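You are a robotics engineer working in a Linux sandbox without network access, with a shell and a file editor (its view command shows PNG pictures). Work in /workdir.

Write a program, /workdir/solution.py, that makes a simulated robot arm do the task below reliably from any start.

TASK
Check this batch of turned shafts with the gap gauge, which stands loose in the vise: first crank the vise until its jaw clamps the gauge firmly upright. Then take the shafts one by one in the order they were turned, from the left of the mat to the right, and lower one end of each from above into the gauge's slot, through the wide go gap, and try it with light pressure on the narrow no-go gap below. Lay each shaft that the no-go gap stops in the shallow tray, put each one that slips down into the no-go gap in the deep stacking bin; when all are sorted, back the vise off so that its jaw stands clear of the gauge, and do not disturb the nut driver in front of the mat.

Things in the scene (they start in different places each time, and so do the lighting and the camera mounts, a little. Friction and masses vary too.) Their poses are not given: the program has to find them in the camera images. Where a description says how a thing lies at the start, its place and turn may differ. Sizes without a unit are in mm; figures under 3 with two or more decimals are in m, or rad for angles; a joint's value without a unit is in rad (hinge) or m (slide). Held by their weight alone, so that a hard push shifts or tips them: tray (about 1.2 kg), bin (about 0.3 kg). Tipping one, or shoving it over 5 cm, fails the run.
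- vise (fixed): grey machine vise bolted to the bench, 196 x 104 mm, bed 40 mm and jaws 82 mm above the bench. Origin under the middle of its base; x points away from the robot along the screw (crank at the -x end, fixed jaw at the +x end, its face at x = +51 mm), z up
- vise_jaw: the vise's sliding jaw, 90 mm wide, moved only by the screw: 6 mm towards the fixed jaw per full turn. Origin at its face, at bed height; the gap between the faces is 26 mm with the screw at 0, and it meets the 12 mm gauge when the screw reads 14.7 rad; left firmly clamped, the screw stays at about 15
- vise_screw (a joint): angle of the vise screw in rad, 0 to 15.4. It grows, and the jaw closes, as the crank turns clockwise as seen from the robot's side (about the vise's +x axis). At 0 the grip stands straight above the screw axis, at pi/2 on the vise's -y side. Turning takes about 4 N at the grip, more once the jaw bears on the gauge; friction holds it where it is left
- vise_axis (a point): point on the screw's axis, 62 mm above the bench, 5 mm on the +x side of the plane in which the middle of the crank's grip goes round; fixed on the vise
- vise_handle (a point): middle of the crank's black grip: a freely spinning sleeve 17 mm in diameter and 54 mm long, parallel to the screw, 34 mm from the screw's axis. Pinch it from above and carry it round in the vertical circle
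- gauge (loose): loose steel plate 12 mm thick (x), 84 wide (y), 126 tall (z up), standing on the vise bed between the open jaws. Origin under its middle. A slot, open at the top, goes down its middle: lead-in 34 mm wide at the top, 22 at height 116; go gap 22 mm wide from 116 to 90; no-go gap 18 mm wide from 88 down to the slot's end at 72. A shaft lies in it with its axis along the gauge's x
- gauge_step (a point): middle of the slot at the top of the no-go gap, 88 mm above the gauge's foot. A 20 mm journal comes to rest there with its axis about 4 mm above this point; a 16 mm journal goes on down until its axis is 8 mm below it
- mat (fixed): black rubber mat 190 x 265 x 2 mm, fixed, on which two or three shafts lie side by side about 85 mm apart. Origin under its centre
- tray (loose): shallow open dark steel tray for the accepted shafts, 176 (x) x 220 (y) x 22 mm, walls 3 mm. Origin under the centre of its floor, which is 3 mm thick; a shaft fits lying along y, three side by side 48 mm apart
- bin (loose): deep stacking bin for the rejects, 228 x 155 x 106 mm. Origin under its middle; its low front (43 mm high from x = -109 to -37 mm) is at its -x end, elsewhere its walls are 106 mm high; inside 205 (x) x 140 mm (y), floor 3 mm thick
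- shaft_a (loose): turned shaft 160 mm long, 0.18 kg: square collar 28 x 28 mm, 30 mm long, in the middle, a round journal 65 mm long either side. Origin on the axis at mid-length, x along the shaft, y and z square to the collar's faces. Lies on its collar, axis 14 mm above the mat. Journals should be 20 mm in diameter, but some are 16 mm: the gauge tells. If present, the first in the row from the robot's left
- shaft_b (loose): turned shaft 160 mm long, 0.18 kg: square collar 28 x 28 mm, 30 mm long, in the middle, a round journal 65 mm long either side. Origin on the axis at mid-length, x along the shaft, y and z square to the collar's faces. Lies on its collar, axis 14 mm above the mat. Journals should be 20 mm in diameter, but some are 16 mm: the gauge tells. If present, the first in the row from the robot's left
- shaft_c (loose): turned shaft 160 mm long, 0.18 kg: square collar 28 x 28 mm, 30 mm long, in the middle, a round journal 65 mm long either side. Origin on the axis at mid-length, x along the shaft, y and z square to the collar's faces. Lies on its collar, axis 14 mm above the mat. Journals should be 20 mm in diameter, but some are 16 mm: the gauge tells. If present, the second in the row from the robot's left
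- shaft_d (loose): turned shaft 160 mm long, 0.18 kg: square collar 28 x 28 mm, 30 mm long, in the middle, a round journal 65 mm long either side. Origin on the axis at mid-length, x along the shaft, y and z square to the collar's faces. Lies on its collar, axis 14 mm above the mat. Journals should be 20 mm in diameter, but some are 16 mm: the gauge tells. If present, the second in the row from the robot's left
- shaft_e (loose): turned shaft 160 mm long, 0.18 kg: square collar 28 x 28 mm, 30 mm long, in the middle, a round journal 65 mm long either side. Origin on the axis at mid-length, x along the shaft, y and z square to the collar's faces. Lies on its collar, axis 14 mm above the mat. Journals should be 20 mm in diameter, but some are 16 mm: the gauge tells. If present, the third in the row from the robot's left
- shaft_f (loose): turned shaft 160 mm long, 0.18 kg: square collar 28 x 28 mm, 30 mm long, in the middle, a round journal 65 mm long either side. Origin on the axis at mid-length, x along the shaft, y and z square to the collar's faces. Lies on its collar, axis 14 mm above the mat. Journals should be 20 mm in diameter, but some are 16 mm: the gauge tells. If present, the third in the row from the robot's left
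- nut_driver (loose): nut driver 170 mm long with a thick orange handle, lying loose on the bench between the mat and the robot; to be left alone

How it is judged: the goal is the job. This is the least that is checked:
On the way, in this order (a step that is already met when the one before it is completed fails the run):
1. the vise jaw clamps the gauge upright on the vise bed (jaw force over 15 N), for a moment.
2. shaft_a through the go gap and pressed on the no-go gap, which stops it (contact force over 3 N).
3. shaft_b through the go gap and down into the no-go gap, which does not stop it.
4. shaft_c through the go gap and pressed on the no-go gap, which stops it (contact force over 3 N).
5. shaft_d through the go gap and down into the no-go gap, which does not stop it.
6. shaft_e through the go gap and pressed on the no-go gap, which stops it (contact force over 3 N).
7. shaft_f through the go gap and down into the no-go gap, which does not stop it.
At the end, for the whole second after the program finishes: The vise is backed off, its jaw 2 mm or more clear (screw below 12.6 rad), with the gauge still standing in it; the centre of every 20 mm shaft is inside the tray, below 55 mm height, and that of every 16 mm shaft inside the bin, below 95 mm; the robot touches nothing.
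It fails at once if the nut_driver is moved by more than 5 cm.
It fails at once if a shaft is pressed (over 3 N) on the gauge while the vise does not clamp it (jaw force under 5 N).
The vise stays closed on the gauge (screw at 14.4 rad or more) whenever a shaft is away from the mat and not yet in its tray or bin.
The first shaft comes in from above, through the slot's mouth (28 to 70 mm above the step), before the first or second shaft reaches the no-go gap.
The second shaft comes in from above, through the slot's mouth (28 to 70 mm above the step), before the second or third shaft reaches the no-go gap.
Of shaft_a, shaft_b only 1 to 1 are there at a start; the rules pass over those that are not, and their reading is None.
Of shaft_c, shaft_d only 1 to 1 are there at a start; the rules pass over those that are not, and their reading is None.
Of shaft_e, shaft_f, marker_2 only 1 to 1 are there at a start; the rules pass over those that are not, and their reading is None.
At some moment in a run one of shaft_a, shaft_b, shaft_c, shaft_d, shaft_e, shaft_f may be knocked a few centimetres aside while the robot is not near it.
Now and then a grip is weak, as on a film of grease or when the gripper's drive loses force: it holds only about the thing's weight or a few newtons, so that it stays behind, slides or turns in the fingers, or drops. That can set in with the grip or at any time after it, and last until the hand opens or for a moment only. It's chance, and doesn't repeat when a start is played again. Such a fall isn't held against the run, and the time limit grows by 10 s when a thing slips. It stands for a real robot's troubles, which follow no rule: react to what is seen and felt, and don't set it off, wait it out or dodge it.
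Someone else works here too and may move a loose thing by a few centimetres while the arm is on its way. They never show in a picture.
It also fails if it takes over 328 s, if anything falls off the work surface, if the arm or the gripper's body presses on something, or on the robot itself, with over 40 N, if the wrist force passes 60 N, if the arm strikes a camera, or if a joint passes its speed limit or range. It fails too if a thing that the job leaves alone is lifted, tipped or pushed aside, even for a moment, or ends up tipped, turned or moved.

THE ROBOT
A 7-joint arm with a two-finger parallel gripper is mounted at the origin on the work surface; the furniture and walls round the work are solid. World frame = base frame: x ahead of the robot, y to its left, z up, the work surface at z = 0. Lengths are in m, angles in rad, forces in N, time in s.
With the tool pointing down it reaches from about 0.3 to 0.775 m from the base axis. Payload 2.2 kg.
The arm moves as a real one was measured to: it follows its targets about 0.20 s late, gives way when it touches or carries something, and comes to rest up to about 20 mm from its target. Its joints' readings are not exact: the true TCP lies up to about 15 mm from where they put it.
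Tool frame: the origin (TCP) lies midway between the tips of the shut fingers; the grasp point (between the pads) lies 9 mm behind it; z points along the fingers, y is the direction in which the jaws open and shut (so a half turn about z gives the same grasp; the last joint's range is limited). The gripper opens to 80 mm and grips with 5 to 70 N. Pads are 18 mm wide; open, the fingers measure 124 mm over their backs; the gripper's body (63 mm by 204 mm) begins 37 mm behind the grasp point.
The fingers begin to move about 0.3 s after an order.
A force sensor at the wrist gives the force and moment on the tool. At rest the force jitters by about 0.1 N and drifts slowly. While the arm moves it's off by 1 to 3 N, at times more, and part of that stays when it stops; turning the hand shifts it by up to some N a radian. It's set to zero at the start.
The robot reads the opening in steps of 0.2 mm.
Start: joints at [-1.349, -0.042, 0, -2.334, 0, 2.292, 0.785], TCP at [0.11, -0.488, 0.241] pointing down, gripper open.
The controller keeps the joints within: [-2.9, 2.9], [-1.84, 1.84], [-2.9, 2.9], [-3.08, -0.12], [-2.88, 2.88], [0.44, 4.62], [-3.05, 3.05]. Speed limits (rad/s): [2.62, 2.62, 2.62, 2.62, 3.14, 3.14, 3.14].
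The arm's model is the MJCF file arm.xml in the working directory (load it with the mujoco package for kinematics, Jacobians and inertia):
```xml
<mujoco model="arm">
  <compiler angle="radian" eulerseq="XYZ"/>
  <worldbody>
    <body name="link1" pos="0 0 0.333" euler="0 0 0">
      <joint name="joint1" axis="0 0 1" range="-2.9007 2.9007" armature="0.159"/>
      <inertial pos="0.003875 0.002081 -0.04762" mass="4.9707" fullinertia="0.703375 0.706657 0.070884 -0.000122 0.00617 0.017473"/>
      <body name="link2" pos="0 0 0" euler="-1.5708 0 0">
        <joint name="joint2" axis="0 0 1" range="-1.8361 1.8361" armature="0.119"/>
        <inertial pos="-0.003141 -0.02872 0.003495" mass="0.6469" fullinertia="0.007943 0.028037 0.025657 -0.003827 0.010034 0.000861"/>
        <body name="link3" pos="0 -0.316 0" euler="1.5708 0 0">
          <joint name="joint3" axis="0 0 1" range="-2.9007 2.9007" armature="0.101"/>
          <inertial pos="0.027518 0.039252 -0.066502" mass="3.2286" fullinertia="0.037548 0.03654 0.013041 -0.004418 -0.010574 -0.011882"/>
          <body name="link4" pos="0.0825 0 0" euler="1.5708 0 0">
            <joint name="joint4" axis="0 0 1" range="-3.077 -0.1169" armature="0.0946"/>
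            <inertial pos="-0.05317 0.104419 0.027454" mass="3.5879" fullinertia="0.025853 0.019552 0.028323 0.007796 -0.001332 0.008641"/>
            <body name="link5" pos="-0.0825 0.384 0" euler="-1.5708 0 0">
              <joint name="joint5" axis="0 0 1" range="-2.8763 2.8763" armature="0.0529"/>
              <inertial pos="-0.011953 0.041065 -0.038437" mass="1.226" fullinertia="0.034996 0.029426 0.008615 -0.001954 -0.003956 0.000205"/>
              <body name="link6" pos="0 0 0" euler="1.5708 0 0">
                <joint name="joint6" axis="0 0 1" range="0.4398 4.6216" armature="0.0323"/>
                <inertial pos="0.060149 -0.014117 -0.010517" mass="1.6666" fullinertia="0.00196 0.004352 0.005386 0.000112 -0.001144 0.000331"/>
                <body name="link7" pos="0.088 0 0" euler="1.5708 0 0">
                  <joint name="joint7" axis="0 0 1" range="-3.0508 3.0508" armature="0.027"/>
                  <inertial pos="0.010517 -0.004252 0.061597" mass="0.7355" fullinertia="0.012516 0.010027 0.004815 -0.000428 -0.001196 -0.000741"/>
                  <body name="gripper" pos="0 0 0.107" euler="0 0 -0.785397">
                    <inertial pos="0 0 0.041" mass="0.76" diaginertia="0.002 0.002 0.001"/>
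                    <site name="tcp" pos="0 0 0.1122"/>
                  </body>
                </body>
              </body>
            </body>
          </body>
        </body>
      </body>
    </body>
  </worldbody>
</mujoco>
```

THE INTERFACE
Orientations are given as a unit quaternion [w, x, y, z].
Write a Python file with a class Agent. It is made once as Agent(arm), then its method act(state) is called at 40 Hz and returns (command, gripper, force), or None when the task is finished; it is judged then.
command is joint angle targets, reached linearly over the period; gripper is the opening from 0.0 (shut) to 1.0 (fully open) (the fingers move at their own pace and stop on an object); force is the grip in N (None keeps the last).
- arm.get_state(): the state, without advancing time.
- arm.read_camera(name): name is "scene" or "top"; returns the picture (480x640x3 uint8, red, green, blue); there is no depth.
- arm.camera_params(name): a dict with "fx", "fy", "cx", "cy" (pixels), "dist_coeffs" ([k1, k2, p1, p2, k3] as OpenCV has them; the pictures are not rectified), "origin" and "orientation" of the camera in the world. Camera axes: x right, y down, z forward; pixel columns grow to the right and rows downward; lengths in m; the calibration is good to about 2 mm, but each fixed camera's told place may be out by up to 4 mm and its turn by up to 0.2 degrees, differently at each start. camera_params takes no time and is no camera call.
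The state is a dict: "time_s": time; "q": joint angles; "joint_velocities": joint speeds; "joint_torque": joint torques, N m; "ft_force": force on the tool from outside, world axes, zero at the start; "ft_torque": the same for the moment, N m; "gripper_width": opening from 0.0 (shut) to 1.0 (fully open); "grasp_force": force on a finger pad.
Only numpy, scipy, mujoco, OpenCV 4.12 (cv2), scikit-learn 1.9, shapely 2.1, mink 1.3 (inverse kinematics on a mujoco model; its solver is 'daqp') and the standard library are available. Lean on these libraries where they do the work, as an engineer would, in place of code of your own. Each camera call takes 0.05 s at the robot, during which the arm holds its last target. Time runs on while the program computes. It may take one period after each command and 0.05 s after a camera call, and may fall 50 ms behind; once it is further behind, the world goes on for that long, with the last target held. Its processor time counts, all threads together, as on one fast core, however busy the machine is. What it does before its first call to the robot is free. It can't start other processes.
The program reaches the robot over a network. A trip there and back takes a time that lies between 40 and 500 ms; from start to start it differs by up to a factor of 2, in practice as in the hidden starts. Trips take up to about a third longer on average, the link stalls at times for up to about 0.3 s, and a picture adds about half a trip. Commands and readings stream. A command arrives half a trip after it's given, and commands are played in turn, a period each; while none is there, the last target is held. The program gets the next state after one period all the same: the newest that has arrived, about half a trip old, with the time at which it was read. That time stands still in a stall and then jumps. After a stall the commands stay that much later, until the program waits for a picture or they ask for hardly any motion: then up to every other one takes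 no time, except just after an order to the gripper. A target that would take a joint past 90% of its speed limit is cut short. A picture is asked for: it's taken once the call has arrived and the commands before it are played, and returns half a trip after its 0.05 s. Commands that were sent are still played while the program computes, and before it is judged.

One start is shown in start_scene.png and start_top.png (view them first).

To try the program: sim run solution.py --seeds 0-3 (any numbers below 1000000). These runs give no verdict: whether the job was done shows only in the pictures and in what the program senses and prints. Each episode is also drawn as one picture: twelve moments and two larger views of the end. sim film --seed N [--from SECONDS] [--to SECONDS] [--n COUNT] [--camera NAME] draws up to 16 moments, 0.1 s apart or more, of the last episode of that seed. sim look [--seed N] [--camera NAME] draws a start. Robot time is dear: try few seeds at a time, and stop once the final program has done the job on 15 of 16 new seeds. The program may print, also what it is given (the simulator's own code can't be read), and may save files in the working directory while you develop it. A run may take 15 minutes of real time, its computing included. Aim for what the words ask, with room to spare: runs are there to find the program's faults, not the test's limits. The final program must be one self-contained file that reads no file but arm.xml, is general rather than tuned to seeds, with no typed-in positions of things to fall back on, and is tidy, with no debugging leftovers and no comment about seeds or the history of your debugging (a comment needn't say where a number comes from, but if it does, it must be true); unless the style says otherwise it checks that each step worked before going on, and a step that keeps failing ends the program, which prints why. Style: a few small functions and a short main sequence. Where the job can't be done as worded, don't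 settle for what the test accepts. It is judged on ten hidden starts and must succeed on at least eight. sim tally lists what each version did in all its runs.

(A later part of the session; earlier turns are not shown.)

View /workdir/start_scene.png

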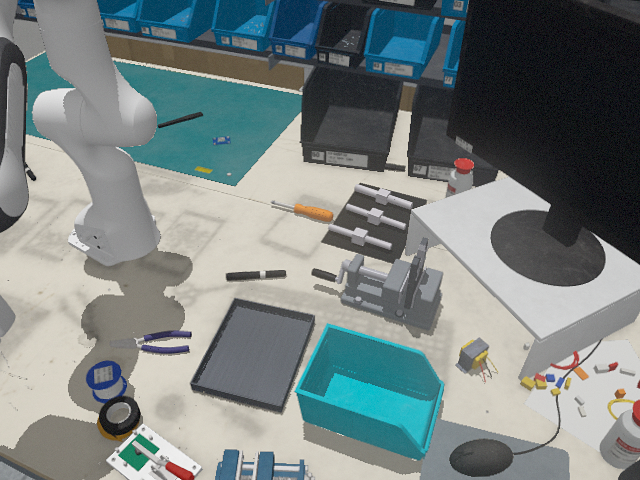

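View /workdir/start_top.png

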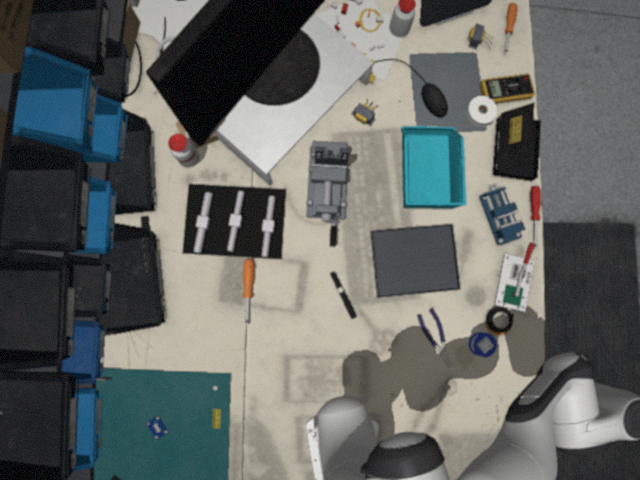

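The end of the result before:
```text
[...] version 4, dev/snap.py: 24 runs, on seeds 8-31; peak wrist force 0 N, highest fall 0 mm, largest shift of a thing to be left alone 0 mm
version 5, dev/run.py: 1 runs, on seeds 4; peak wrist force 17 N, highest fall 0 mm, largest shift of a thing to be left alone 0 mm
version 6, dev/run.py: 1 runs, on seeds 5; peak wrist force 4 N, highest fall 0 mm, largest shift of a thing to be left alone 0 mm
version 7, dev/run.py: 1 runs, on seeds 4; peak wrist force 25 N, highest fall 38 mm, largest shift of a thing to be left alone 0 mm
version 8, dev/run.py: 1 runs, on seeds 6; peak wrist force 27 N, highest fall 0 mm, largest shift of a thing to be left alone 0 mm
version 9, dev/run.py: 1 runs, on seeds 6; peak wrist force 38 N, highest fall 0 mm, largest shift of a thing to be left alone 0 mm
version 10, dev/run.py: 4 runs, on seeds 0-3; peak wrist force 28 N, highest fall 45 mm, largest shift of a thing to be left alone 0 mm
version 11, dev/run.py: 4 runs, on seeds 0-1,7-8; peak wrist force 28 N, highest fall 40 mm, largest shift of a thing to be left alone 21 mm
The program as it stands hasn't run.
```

```bash
cd /workdir && sed -n 283,545p solution.py
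```

```bash
cd /workdir && sed -n 546,792p solution.py
```

View /workdir/pics/film_49_8.png

```text
def find_things(top):
    """Search the arm's reach for the large things, keeping clear of those already found."""
    things = {}
    for name, (height, looks) in LOOKS.items():
        fits = []
        for feature, patches in looks:
            rough = candidates(top, feature, patches, [.45, 0, height], .45, 4 * MM, np.arange(-.78, .79, .06))
            free = (pose - vec(z=height) for pose, _ in rough if .3 < np.hypot(*pose[:2]) < .78
                    and all(np.hypot(*(pose - other)[:2]) > .13 for other in things.values()))
            fits += [fit([top], SHAPES[name], pose, vec(12 * MM, 12 * MM, yaw=.1))
                     for pose in itertools.islice(free, 2)]
        things[name], score = max(fits, key=lambda f: f[1])
        if score < .12:
            raise Fault(f'cannot find the {name}')
    return things


def align(scene, things):
    """Correct the scene camera's mount so that it sees the things where the top camera does."""
    rates = [(scorer([scene], SHAPES[name], pose), pose) for name, pose in things.items()]
    steps = np.arange(-9, 10) * 2 * MM
    offsets = grid(steps, steps, *[[0]] * 4)
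    common = offsets[sum(rate(pose + offsets) for rate, pose in rates).argmax()]
    heights = np.array([vec(z=LOOKS[name][0]) for name in things])
    seen = [fit([scene], SHAPES[name], pose + common, vec(6 * MM, 6 * MM))[0] for name, pose in things.items()]
    pixels = scene.project((seen + heights)[:, :3])
    centres = (list(things.values()) + heights)[:, :3]
    eye, axes = scene.eye, scene.axes

    def misfit(change):
        scene.eye = eye + 3 * MM * change[:3]
        scene.axes = Rotation.from_rotvec(.003 * change[3:]).as_matrix() @ axes
        return np.r_[(scene.project(centres) - pixels).ravel() / .5, change]

    misfit(least_squares(misfit, np.zeros(6), loss='soft_l1').x)
    scene.camera.update(origin=scene.eye, orientation=Rotation.from_matrix(scene.axes).as_quat(scalar_first=True))


BAR = [(-84, 84, -22, 22, 0), (-80, 80, -9, 9, 1), (-15, 15, -14, 14, 1)]
ALL_YAWS = np.arange(-np.pi / 2, np.pi / 2, .07)


def find_shafts(top, ground, reach):
    """The bright bars that lie on the mat or in the tray, from the robot's left to its right."""
    shafts = []
    for pose, match in candidates(top, white, BAR, ground[:3] + [0, 0, 16 * MM], reach, 2.5 * MM, ALL_YAWS):
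        if match < .5:
            break
        pose, score = fit([top], SHAFT, pose, vec(12 * MM, 3 * MM, yaw=.04))
        if match + score > 1 and is_new(pose, shafts):
            shafts.append(pose)
    return sorted(shafts, key=lambda shaft: -to_local(ground, shaft[:3])[1])


def is_new(pose, shafts):
    return all(SHAFT.distance(to_local(other, pose[:3])) > 4 * MM for other in shafts)


def unrest(poses, obstacles):
    """How far shafts in these poses float above what is under them, or sink into it."""
    along = np.arange(-78, 79, 13) * MM
    points = to_world(poses, np.outer(along, [1, 0, 0]))
    gaps = np.min([shape.distance(to_local(pose, points)) for shape, pose in obstacles], 0)
    gaps -= np.where(np.abs(along) < 15 * MM, 14 * MM, 9 * MM)
    return np.abs(gaps[:, :8].min(1)) + np.abs(gaps[:, 5:].min(1))


def fit_fallen(views, rough, obstacles):
    """Pose and score of a shaft seen from above at the rough pose, at any height and slope."""
    def at_height(pose, z):
        return pose + vec(*(views[0].eye - pose[:3]) * (z - pose[2]) / (views[0].eye[2] - pose[2]))

    rough = fit(views[:1], SHAFT, rough, vec(24 * MM, 15 * MM, yaw=.16))[0]
    offsets = grid(np.arange(-12, 13, 4) * MM, [0], [0], [-.08, 0, .08], np.arange(-.8, .81, .07), [0])
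    poses = np.concatenate([shifted(at_height(rough, z), offsets) for z in np.arange(14, 150, 4) * MM])
    costs = 10 * np.maximum(unrest(poses, obstacles) - 8 * MM, 0)
    poses, costs = poses[costs < .15], costs[costs < .15]
    if not len(poses):
        return rough, -np.inf
    best = poses[(scorer(views, SHAFT, rough)(poses) - costs).argmax()]
    best, score = fit(views, SHAFT, best, vec(3 * MM, 3 * MM, 3 * MM, .04, .04))
    if best[2] < 21 * MM and abs(best[4]) < .1:
        best = fit(views[:1], SHAFT, at_height(best, 15 * MM) * [1, 1, 1, 1, 0, 0], vec(3 * MM, 3 * MM, yaw=.04))[0]
    return best, score


def find_fallen(views, earlier, is_wanted, obstacles):
    """The likeliest pose of a shaft that was not there in the earlier views, or None."""
    changes = [view.since(before) for view, before in zip(views, earlier)]
    patches = [(-90, 90, -26, 26, 0), (-76, 76, -10, 10, 1)]
    rough = candidates(changes[0], lambda plan: plan, patches, [.5, .03, 30 * MM], .42, 4 * MM, ALL_YAWS)
    wanted = (pose for pose, _ in itertools.islice(rough, 40) if is_wanted(pose))
    fits = [fit_fallen(changes, pose, obstacles) for pose in itertools.islice(wanted, 4)]
    print('fallen', *['\n   %s %.2f' % (f[0] * vec(1e3, 1e3, 1e3, 1, 1), f[1]) for f in fits])
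    return max((f for f in fits if f[1] > .1 and is_wanted(f[0])), key=lambda f: f[1], default=[None])[0]


class Clutter:
    """What else is about: pens and tools are taken as low, large black or white things as tall."""

    def __init__(self, top, things):
        points = np.moveaxis(np.mgrid[.2:.85:3 * MM, -.5:.65:3 * MM, 12 * MM:13 * MM], 0, -1)[:, :, 0]
        plan, clear = top.sample(top.image, points), top.sample(top.cues, points)[..., 3] > .5
        near = {name: (np.abs(to_local(pose, points)) < SHAPES[name].solids[..., 1].max(0) + 25 * MM).all(-1)
                for name, pose in things.items()}
        elsewhere = clear & ~np.any(list(near.values()), 0)
        coloured = (np.ptp(plan, axis=-1) > np.maximum(plan.max(-1) / 2, .25)) & ~near['bin']
        black_things = (grey(plan) < .32) & elsewhere
        white_things = (grey(plan) > .75) & (steely(plan) > .35) & elsewhere
        tall = cv2.morphologyEx(np.uint8(black_things | white_things), cv2.MORPH_OPEN, np.ones((11, 11))) > 0
        self.layers = [(KDTree(points[mask][:, :2]), height)
                       for mask, height in ((coloured | black_things, 22 * MM), (tall, 68 * MM))]

    def distance(self, points):
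        return np.min([np.maximum(tree.query(points[..., :2])[0] - 3 * MM, points[..., 2] - height)
                       for tree, height in self.layers], 0)


# ---------------------------------------------------------------- arm

DOWN = np.diag([1., -1., -1.])
MAX_OPENING = 80 * MM
GRIP_FORCE = 70.
TOUCH = 3.                  # the force that counts as contact
SAFE_Z = .195               # a carried shaft clears the gauge at this height
TRIM_LIMIT = vec(.015, .015, .015, .05, .05, .05)
LOOKOUT = vec(.28, .06, .27)  # from here the arm hides nothing of its reach from the cameras

# The servo, as identified from the joint torques: stiffness at the joints and at the flange,
# dry friction (taken a little low) and the weight that it leaves uncarried.
JOINT_STIFFNESS = np.diag([40., 30, 50, 25, 35, 25, 10])
FLANGE_STIFFNESS = np.diag([400., 400, 400, 15, 15, 15])
FRICTION = np.array([.7, .9, .6, .65, .7, .5, .3])
SAG = np.array([0, -1.35, 0, .9, 0, .39, 0])


class Robot:
    """Moves the hand in the world as the cameras see it."""

    def __init__(self, arm):
        self.arm, self.state = arm, arm.get_state()
        self.model = mujoco.MjModel.from_xml_path('arm.xml')
        self.data = mujoco.MjData(self.model)
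        self.ik = mink.Configuration(self.model, self.state['q'])
        self.reach = mink.FrameTask('tcp', 'site', 1., .5)
        self.upright = mink.PostureTask(self.model, np.eye(7)[2] * .1)
        self.upright.set_target(np.zeros(7))
        self.cameras = {name: dict(arm.camera_params(name)) for name in ('top', 'scene')}
        self.errors = np.zeros(10)      # offsets of the seven joint readings, then of the cameras' world
        self.sightings = []
        self.opening = MAX_OPENING
        self.held = None                # while it holds a shaft: the hand's pose in the shaft's frame
        self.force, self.bias = np.zeros(3), np.zeros(3)
        self.trim = vec()               # added to the target to take out the remaining miss
        self.sliding = np.zeros(7)      # the way each joint was last sent, from -1 to 1
        self.sense(self.state)
        self.target = self.hand.copy()
        self.recent = deque([self.target], 28)

    def sense(self, state):
        self.state = state
        self.data.qpos[:] = state['q'] + self.errors[:7]
        mujoco.mj_kinematics(self.model, self.data)
        axes = self.data.site_xmat[0].reshape(3, 3) @ DOWN
        self.hand = np.r_[self.data.site_xpos[0] + self.errors[7:] + FINGERTIP * axes[:, 2],
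                          Rotation.from_matrix(axes).as_euler('ZYX')]
        self.width = state['gripper_width'] * MAX_OPENING
        self.force += .3 * (state['ft_force'] - self.bias - self.force)

    def tare(self):
        self.bias, self.force = self.bias + self.force, np.zeros(3)

    def correct(self, directions, misses, sigma):
        """Learn from the hand lying further along the directions than was thought."""
        jacobian = np.zeros((3, 7))
        mujoco.mj_comPos(self.model, self.data)
        mujoco.mj_jacSite(self.model, self.data, jacobian, None, 0)
        effect = np.c_[jacobian, np.eye(3)]
        for direction, miss in zip(directions, misses):
            row = direction @ effect
            self.sightings.append(np.r_[row, miss + row @ self.errors] / sigma)
        rows = np.array(self.sightings)
        spread = np.r_[[.007] * 7, 5 * MM, 5 * MM, 1 * MM]
        errors = least_squares(lambda e: np.r_[rows[:, :-1] @ (e * spread) - rows[:, -1], e],
                               self.errors / spread, loss='soft_l1').x * spread
        change = np.r_[effect @ (errors - self.errors), 0, 0, 0]
        self.errors, self.target = errors, self.target + change
        self.recent = deque((pose + change for pose in self.recent), self.recent.maxlen)
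        self.sense(self.state)

    def step(self, target, limit=25., trimming=True):
        """One period towards the target; stops the step on a bump or a lost shaft."""
        if np.linalg.norm(self.force) > limit:
            raise Fault('the hand bumped into something')
        if self.held is not None and self.width < 10 * MM:
            self.held = None
            raise Fault('the shaft slipped out of the fingers')
        self.target = target
        self.recent.append(target)
        if trimming and np.abs(self.recent[0] - target)[:3].max() < 60 * MM:
            misses = np.array(self.recent) - self.hand
            miss = np.clip(0, misses.min(0), misses.max(0))
            self.trim = np.clip(self.trim + 1.2 * DT * miss, -TRIM_LIMIT, TRIM_LIMIT)
        yield self.joint_command(target + self.trim), self.opening / MAX_OPENING, GRIP_FORCE

    def joint_command(self, pose):
        """Joint targets that bring the hand to the pose against friction and sag."""
        axes, before = rotation(pose), self.ik.q
        self.reach.set_target(mink.SE3.from_rotation_and_translation(
            mink.SO3.from_matrix(axes @ DOWN), pose[:3] - FINGERTIP * axes[:, 2] - self.errors[7:]))
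        for _ in range(2):
            self.ik.integrate_inplace(mink.solve_ik(self.ik, [self.reach, self.upright], 1., 'daqp', 1e-3), 1.)
        self.sliding = np.clip(self.sliding + np.clip((self.ik.q - before) / .001, -.4, .4), -1, 1)
        jacobian = self.ik.get_frame_jacobian('gripper', 'body')
        stiffness = JOINT_STIFFNESS + jacobian.T @ FLANGE_STIFFNESS @ jacobian
        return self.ik.q - self.errors[:7] + np.linalg.solve(stiffness, FRICTION * self.sliding + SAG)

    def wait(self, seconds, **how):
        for _ in range(round(seconds / DT)):
            yield from self.step(self.target, **how)

    def move(self, goal, speed=.25, **how):
        start = self.target
        seconds = max(.5, np.linalg.norm((goal - start)[:3]) / speed, np.abs(goal - start)[3:].max())
        for u in np.linspace(0, 1, round(seconds / DT))[1:]:
            yield from self.step(start + (goal - start) * u ** 3 * (10 - 15 * u + 6 * u * u), **how)

    def settle(self, tolerance=2 * MM):
        """Wait until the hand stands still, at its target if it gets there soon."""
        for count in range(round(2.5 / DT)):
            yield from self.step(self.target)
            if (count > 12 and np.abs(self.state['joint_velocities']).max() < .015
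                    and np.abs(self.target - self.hand)[:3].max() < tolerance):
                break
        self.tare()

    def travel(self, goal, tolerance=2 * MM):
        """Go to the goal over the top of everything on the bench."""
        if self.target[2] < SAFE_Z - 5 * MM:
            yield from self.move(self.target + vec(z=SAFE_Z - self.target[2]))
        yield from self.move(goal + vec(z=max(0, SAFE_Z - goal[2])))
        if goal[2] < SAFE_Z:
            yield from self.move(goal, .2)
        yield from self.settle(tolerance)

    def lower(self, floor, speed):
        """Go down slowly until the hand is held up or at the floor; tells if it is held up."""
        for _ in range(round(((self.target[2] - floor) / speed + .7) / DT)):
            if self.force[2] > TOUCH:
                self.target = self.target + vec(z=self.hand[2] - self.target[2])
                return True
            drop = min(speed * DT, self.target[2] - floor)
            yield from self.step(self.target - vec(z=drop), trimming=self.force[2] < TOUCH / 2)
        return False

    def grip(self, opening):
        """Move the fingers and wait for them to stop."""
        self.opening, self.held = opening, None
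        for _ in range(20):
            yield from self.wait(.1, trimming=False)
            squeezing = opening == 0 and self.state['grasp_force'] > GRIP_FORCE / 2
            if squeezing or abs(self.width - opening) < 2 * MM:
                break
```

```text
        yield from self.wait(.2, trimming=False)

    def outline(self):
        """Convex point sets that cover the arm."""
        ball = grid(*[(-1, 0, 1)] * 3)
        ball = ball / np.maximum(np.linalg.norm(ball, axis=1, keepdims=True), 1)
        joints = self.data.xpos[[2, 3, 4, 5, 7, 8]]
        links = [np.r_[a + r * ball, b + r * ball]
                 for (a, b), r in zip(itertools.pairwise(joints), (.08, .08, .08, .07, .05))]
        back = self.width / 2 + 15 * MM
        fingers = grid((-FINGERTIP, FINGERTIP), (-back, back), (-FINGERTIP, 37 * MM))
        return links + [to_world(self.hand, PALM), to_world(self.hand, fingers)]

    def look(self, name, blind_to_arm=True):
        return View(self.arm.read_camera(name), self.cameras[name], self.outline() if blind_to_arm else ())


# ---------------------------------------------------------------- bench

class Shaft:
    def __init__(self, pose):
        self.pose = pose            # where it was last seen lying
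        self.good = None            # the gauge's verdict
        self.lifted = False
        self.binned = False         # let go of inside the bin
        self.misses = 0             # grasps that met an obstacle
        self.doubts = {}

    def doubt(self, what, reading, tolerance):
        """Raise the fault, unless a fresh start has given the same reading: then the camera misleads."""
        repeated = np.abs(self.doubts.get(what, np.inf) - reading).max() < tolerance
        self.doubts[what] = reading
        if not repeated:
            raise Fault(what)


class Bench:
    """What is known of where things are."""

    def __init__(self, robot):
        top, scene = self.views = [robot.look('top'), robot.look('scene')]
        things = find_things(top)
        align(scene, things)
        self.mat, self.tray, self.bin = things['mat'], things['tray'], things['bin']
        self.vise = fit(self.views, VISE, things['vise'], vec(6 * MM, 6 * MM, yaw=.04))[0]
        self.gauge = shifted(self.vise, GAUGE_FOOT)
        self.clutter = Clutter(top, things)
        self.shafts = [Shaft(pose) for pose in find_shafts(top, self.mat, .15)]    # those yet to be sorted
        self.laid = []              # poses of the shafts in the tray, in its frame
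        self.rejects, self.cover = 0, self.bin_cover()
        self.references = [self.views]  # earlier views against which a dropped shaft shows
        self.viewpoint = None
        if len(self.shafts) not in (2, 3):
            raise Fault(f'{len(self.shafts)} shafts seen on the mat, not two or three')

    def others(self):
        """Poses of all shafts in the open but the one being sorted."""
        return [shaft.pose for shaft in self.shafts[1:]] + [shifted(self.tray, pose) for pose in self.laid]

    def obstacles(self):
        return [(VISE, self.vise), (JAW, self.vise), (CRANK, self.vise), (GAUGE, self.gauge), (TRAY, self.tray),
                (BIN, self.bin), (self.clutter, vec())] + [(SHAFT, pose) for pose in self.others()]

    def crank_angle(self):
        angles = np.arange(0, 2 * np.pi, .02)
        centre = shifted(self.vise, CRANK_CENTRE)
        scores = scorer(self.views, GRIP, centre)(shifted(centre, crank_offset(angles)))
        if scores.max() < .2:
            raise Fault("cannot see the crank's grip")
        return angles[scores.argmax()]

    def bin_cover(self):
        """The share of the bin's floor that shafts cover, added up over the cameras."""
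        floor = np.moveaxis(np.mgrid[-.096:.096:2 * MM, -.064:.064:2 * MM, .015:.016], 0, -1)[:, :, 0]
        return sum(np.mean(cyan(view.sample(view.image, to_world(self.bin, floor))) < .4) for view in self.views)


def follow(views, shape, pose):
    """Pose of a loose container that may have been pushed a few centimetres."""
    rough = fit(views, shape, pose, vec(45 * MM, 45 * MM))[0]
    return fit(views, shape, rough, vec(12 * MM, 12 * MM, yaw=.28))[0]


def survey(robot, bench):
    """Get out of the way and look at the loose things again, unless that has just been done."""
    if robot.target is bench.viewpoint:
        return
    yield from robot.travel(LOOKOUT, 10 * MM)
    bench.views, bench.viewpoint = [robot.look('top'), robot.look('scene')], robot.target
    bench.tray = follow(bench.views, TRAY, bench.tray)
    bench.bin = follow(bench.views, BIN, bench.bin)
    bench.gauge = fit(bench.views, GAUGE, shifted(bench.vise, GAUGE_FOOT), vec(3 * MM, 30 * MM))[0]
    bench.clutter = Clutter(bench.views[0], {name: getattr(bench, name) for name in SHAPES})
    if len(bench.references) == 1:
        bench.references.insert(0, bench.views)


def hand_points(opening):
    """Points on the underside of the hand, in its frame."""
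    palm = grid(np.linspace(-31.5, 31.5, 5), np.linspace(-102, 102, 35), [37]) * MM
    profile = ((0, -9), (7, -9), (13, -9), (13, 5), (22, 20))
    finger = np.array([(x, y, z) for x in (-9, 0, 9) for y, z in profile]) * MM + [0, opening / 2, 0]
    return np.r_[palm, finger, finger * [1, -1, 1]]


def clearance(points, obstacles):
    """Least distance from the obstacles, for each set of points."""
    return np.min([shape.distance(to_local(pose, points)).min(-1) for shape, pose in obstacles], 0)


def attempt(robot, what, step, tries=3):
    """Run the step until it works."""
    for _ in range(tries):
        try:
            return (yield from step())
        except Fault as fault:
            print(f'{what}: {fault}')
            yield from back_away(robot)
    raise Fault(f'gave up {what} after {tries} tries')


def back_away(robot):
    """Take the load off the hand, let go of anything but a shaft, and rise."""
    yield from robot.move(robot.hand, limit=np.inf, trimming=False)
    yield from robot.wait(.4, limit=np.inf, trimming=False)
    robot.tare()
    if robot.held is None:
        yield from robot.grip(max(robot.opening, 40 * MM))
    yield from robot.move(robot.target + vec(z=max(0, SAFE_Z - robot.target[2])), .12, limit=40.)
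    yield from robot.settle(10 * MM)


# ---------------------------------------------------------------- calibration

def touch_down(robot, level):
    """Feel for a surface of known height with the fingertips and learn the hand's height from it."""
    expected = level + FINGERTIP
    if not (yield from robot.lower(expected - 22 * MM, .012)) or robot.hand[2] > expected + 18 * MM:
        raise Fault('the fingers did not come down on the surface')
    print('touch', (robot.hand[2] - expected) / MM)
    robot.correct([np.array([0, 0, 1.])], [expected - robot.hand[2]], .5 * MM)


def sight_fingers(robot, place):
    """Show the shut fingers to the scene camera and learn where they really are."""
    towards = robot.cameras['scene']['origin'] - place
    yield from robot.travel(vec(*place, np.arctan2(towards[1], towards[0])), 10 * MM)
    seen, score = fit([robot.look('scene', False)], SHUT_FINGERS, robot.hand, vec(30 * MM, 24 * MM))
    if score < .2:
        raise Fault('cannot see the fingers')
    across = null_space(towards[None]).T
    print('sight', (seen - robot.hand)[:2] / MM, score)
    robot.correct(across, across @ (seen - robot.hand)[:3], 1.2 * MM)


def calibrate(robot, bench):
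    """Tie the joint readings to the cameras' world at the places where the hand will work."""
    robot.opening, robot.sightings = 0., []
    yield from robot.travel(bench.tray + vec(z=45 * MM), 10 * MM)
    yield from touch_down(robot, 3 * MM)
    crank, mat = shifted(bench.vise, CRANK_CENTRE), shifted(bench.mat, vec(x=-60 * MM))
    for pose, height in ((crank, SAFE_Z), (bench.gauge, .22), (mat, .1)):
        yield from sight_fingers(robot, np.r_[pose[:2], height])


# ---------------------------------------------------------------- vise

CLAMPED = 15.0              # screw angles
BACKED_OFF = 11.5
CLAMP_FORCE = 22.


def wrap(angle):
    return (angle + np.pi) % (2 * np.pi) - np.pi


def take_crank(robot, bench):
    """Pinch the grip. Returns the crank's angle and the pose round which the hand has to circle."""
    angle = bench.crank_angle()
    centre = shifted(bench.vise, CRANK_CENTRE + vec(x=-6 * MM, z=2 * MM, pitch=-.15))
    grasp = centre + shifted(bench.vise, crank_offset(angle)) - bench.vise
    robot.opening = 40 * MM
    yield from robot.travel(grasp + vec(z=30 * MM))
    yield from robot.move(grasp, .04, limit=8.)
    yield from robot.settle()
    yield from robot.grip(0.)
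    return angle, centre


def turn_crank(robot, bench, angle, centre, speed):
    """Carry the grip round at speed(angle, resisting force) until that is None; returns the angle."""
    axes = rotation(bench.vise)
    start, lead = centre, angle
    while True:
        along, y, z = (robot.hand - centre)[:3] @ axes
        angle += wrap(np.arctan2(-y, z) - angle)
        outward, forward = axes @ [0, -np.sin(angle), np.cos(angle)], axes @ [0, -np.cos(angle), -np.sin(angle)]
        centre = centre + 1.5 * DT * vec(*(np.hypot(y, z) - CRANK_RADIUS) * outward)
        if abs(robot.width - 17 * MM) > 4 * MM or np.linalg.norm(centre - start) > 14 * MM or abs(along) > 10 * MM:
            raise Fault("the crank's grip slipped in the fingers")
        robot.debug = (angle, lead, -robot.force @ forward, robot.force @ outward, along, *(centre - start)[:3])
        rate = speed(angle, -robot.force @ forward)
        if rate is None:
            break
        lead += rate * DT
        if abs(lead - angle) > 1.8:
            raise Fault('the crank is stuck')
        on_circle = angle + np.clip(lead - angle, -.45, .45)       # any further lead pulls along the tangent
        offset = crank_offset(on_circle) + (lead - on_circle) * crank_offset(angle + np.pi / 2)
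        yield from robot.step(centre + vec(*axes @ offset[:3]), limit=48., trimming=False)
    print('centre', (centre - start)[:3] @ axes / MM)
    yield from robot.move(robot.hand, limit=48., trimming=False)
    yield from robot.wait(.6, limit=48., trimming=False)
    yield from robot.grip(40 * MM)
    return angle


def clamp(robot, bench):
    """Close the vise until the gauge resists."""
    def speed(angle, resistance):
        to_go = wrap(CLAMPED - angle)
        if -.5 < to_go < .3 and resistance > CLAMP_FORCE:
            return None
        if angle > 16:
            raise Fault('the jaw meets no gauge')
        return .4 if -.3 < to_go < .9 else 1.

    yield from survey(robot, bench)
    angle, centre = yield from take_crank(robot, bench)
    angle = yield from turn_crank(robot, bench, angle, centre, speed)
    yield from survey(robot, bench)
    print('clamp', angle, bench.crank_angle() + 4 * np.pi)
    if abs(wrap(bench.crank_angle() - CLAMPED)) > .4:
        raise Fault('the crank does not stand where the jaw is shut')


def back_off(robot, bench):
    """Open the vise by a good half turn."""
    yield from survey(robot, bench)
    angle, centre = yield from take_crank(robot, bench)
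    angle = 13.3 + wrap(angle - 13.3)
    yield from turn_crank(robot, bench, angle, centre, lambda now, _: -.8 if now > BACKED_OFF + .3 else None)
    yield from survey(robot, bench)
    print('open', bench.crank_angle() + 2 * np.pi)
    if abs(wrap(bench.crank_angle() - BACKED_OFF)) > .7:
        raise Fault('the crank did not come round')
```

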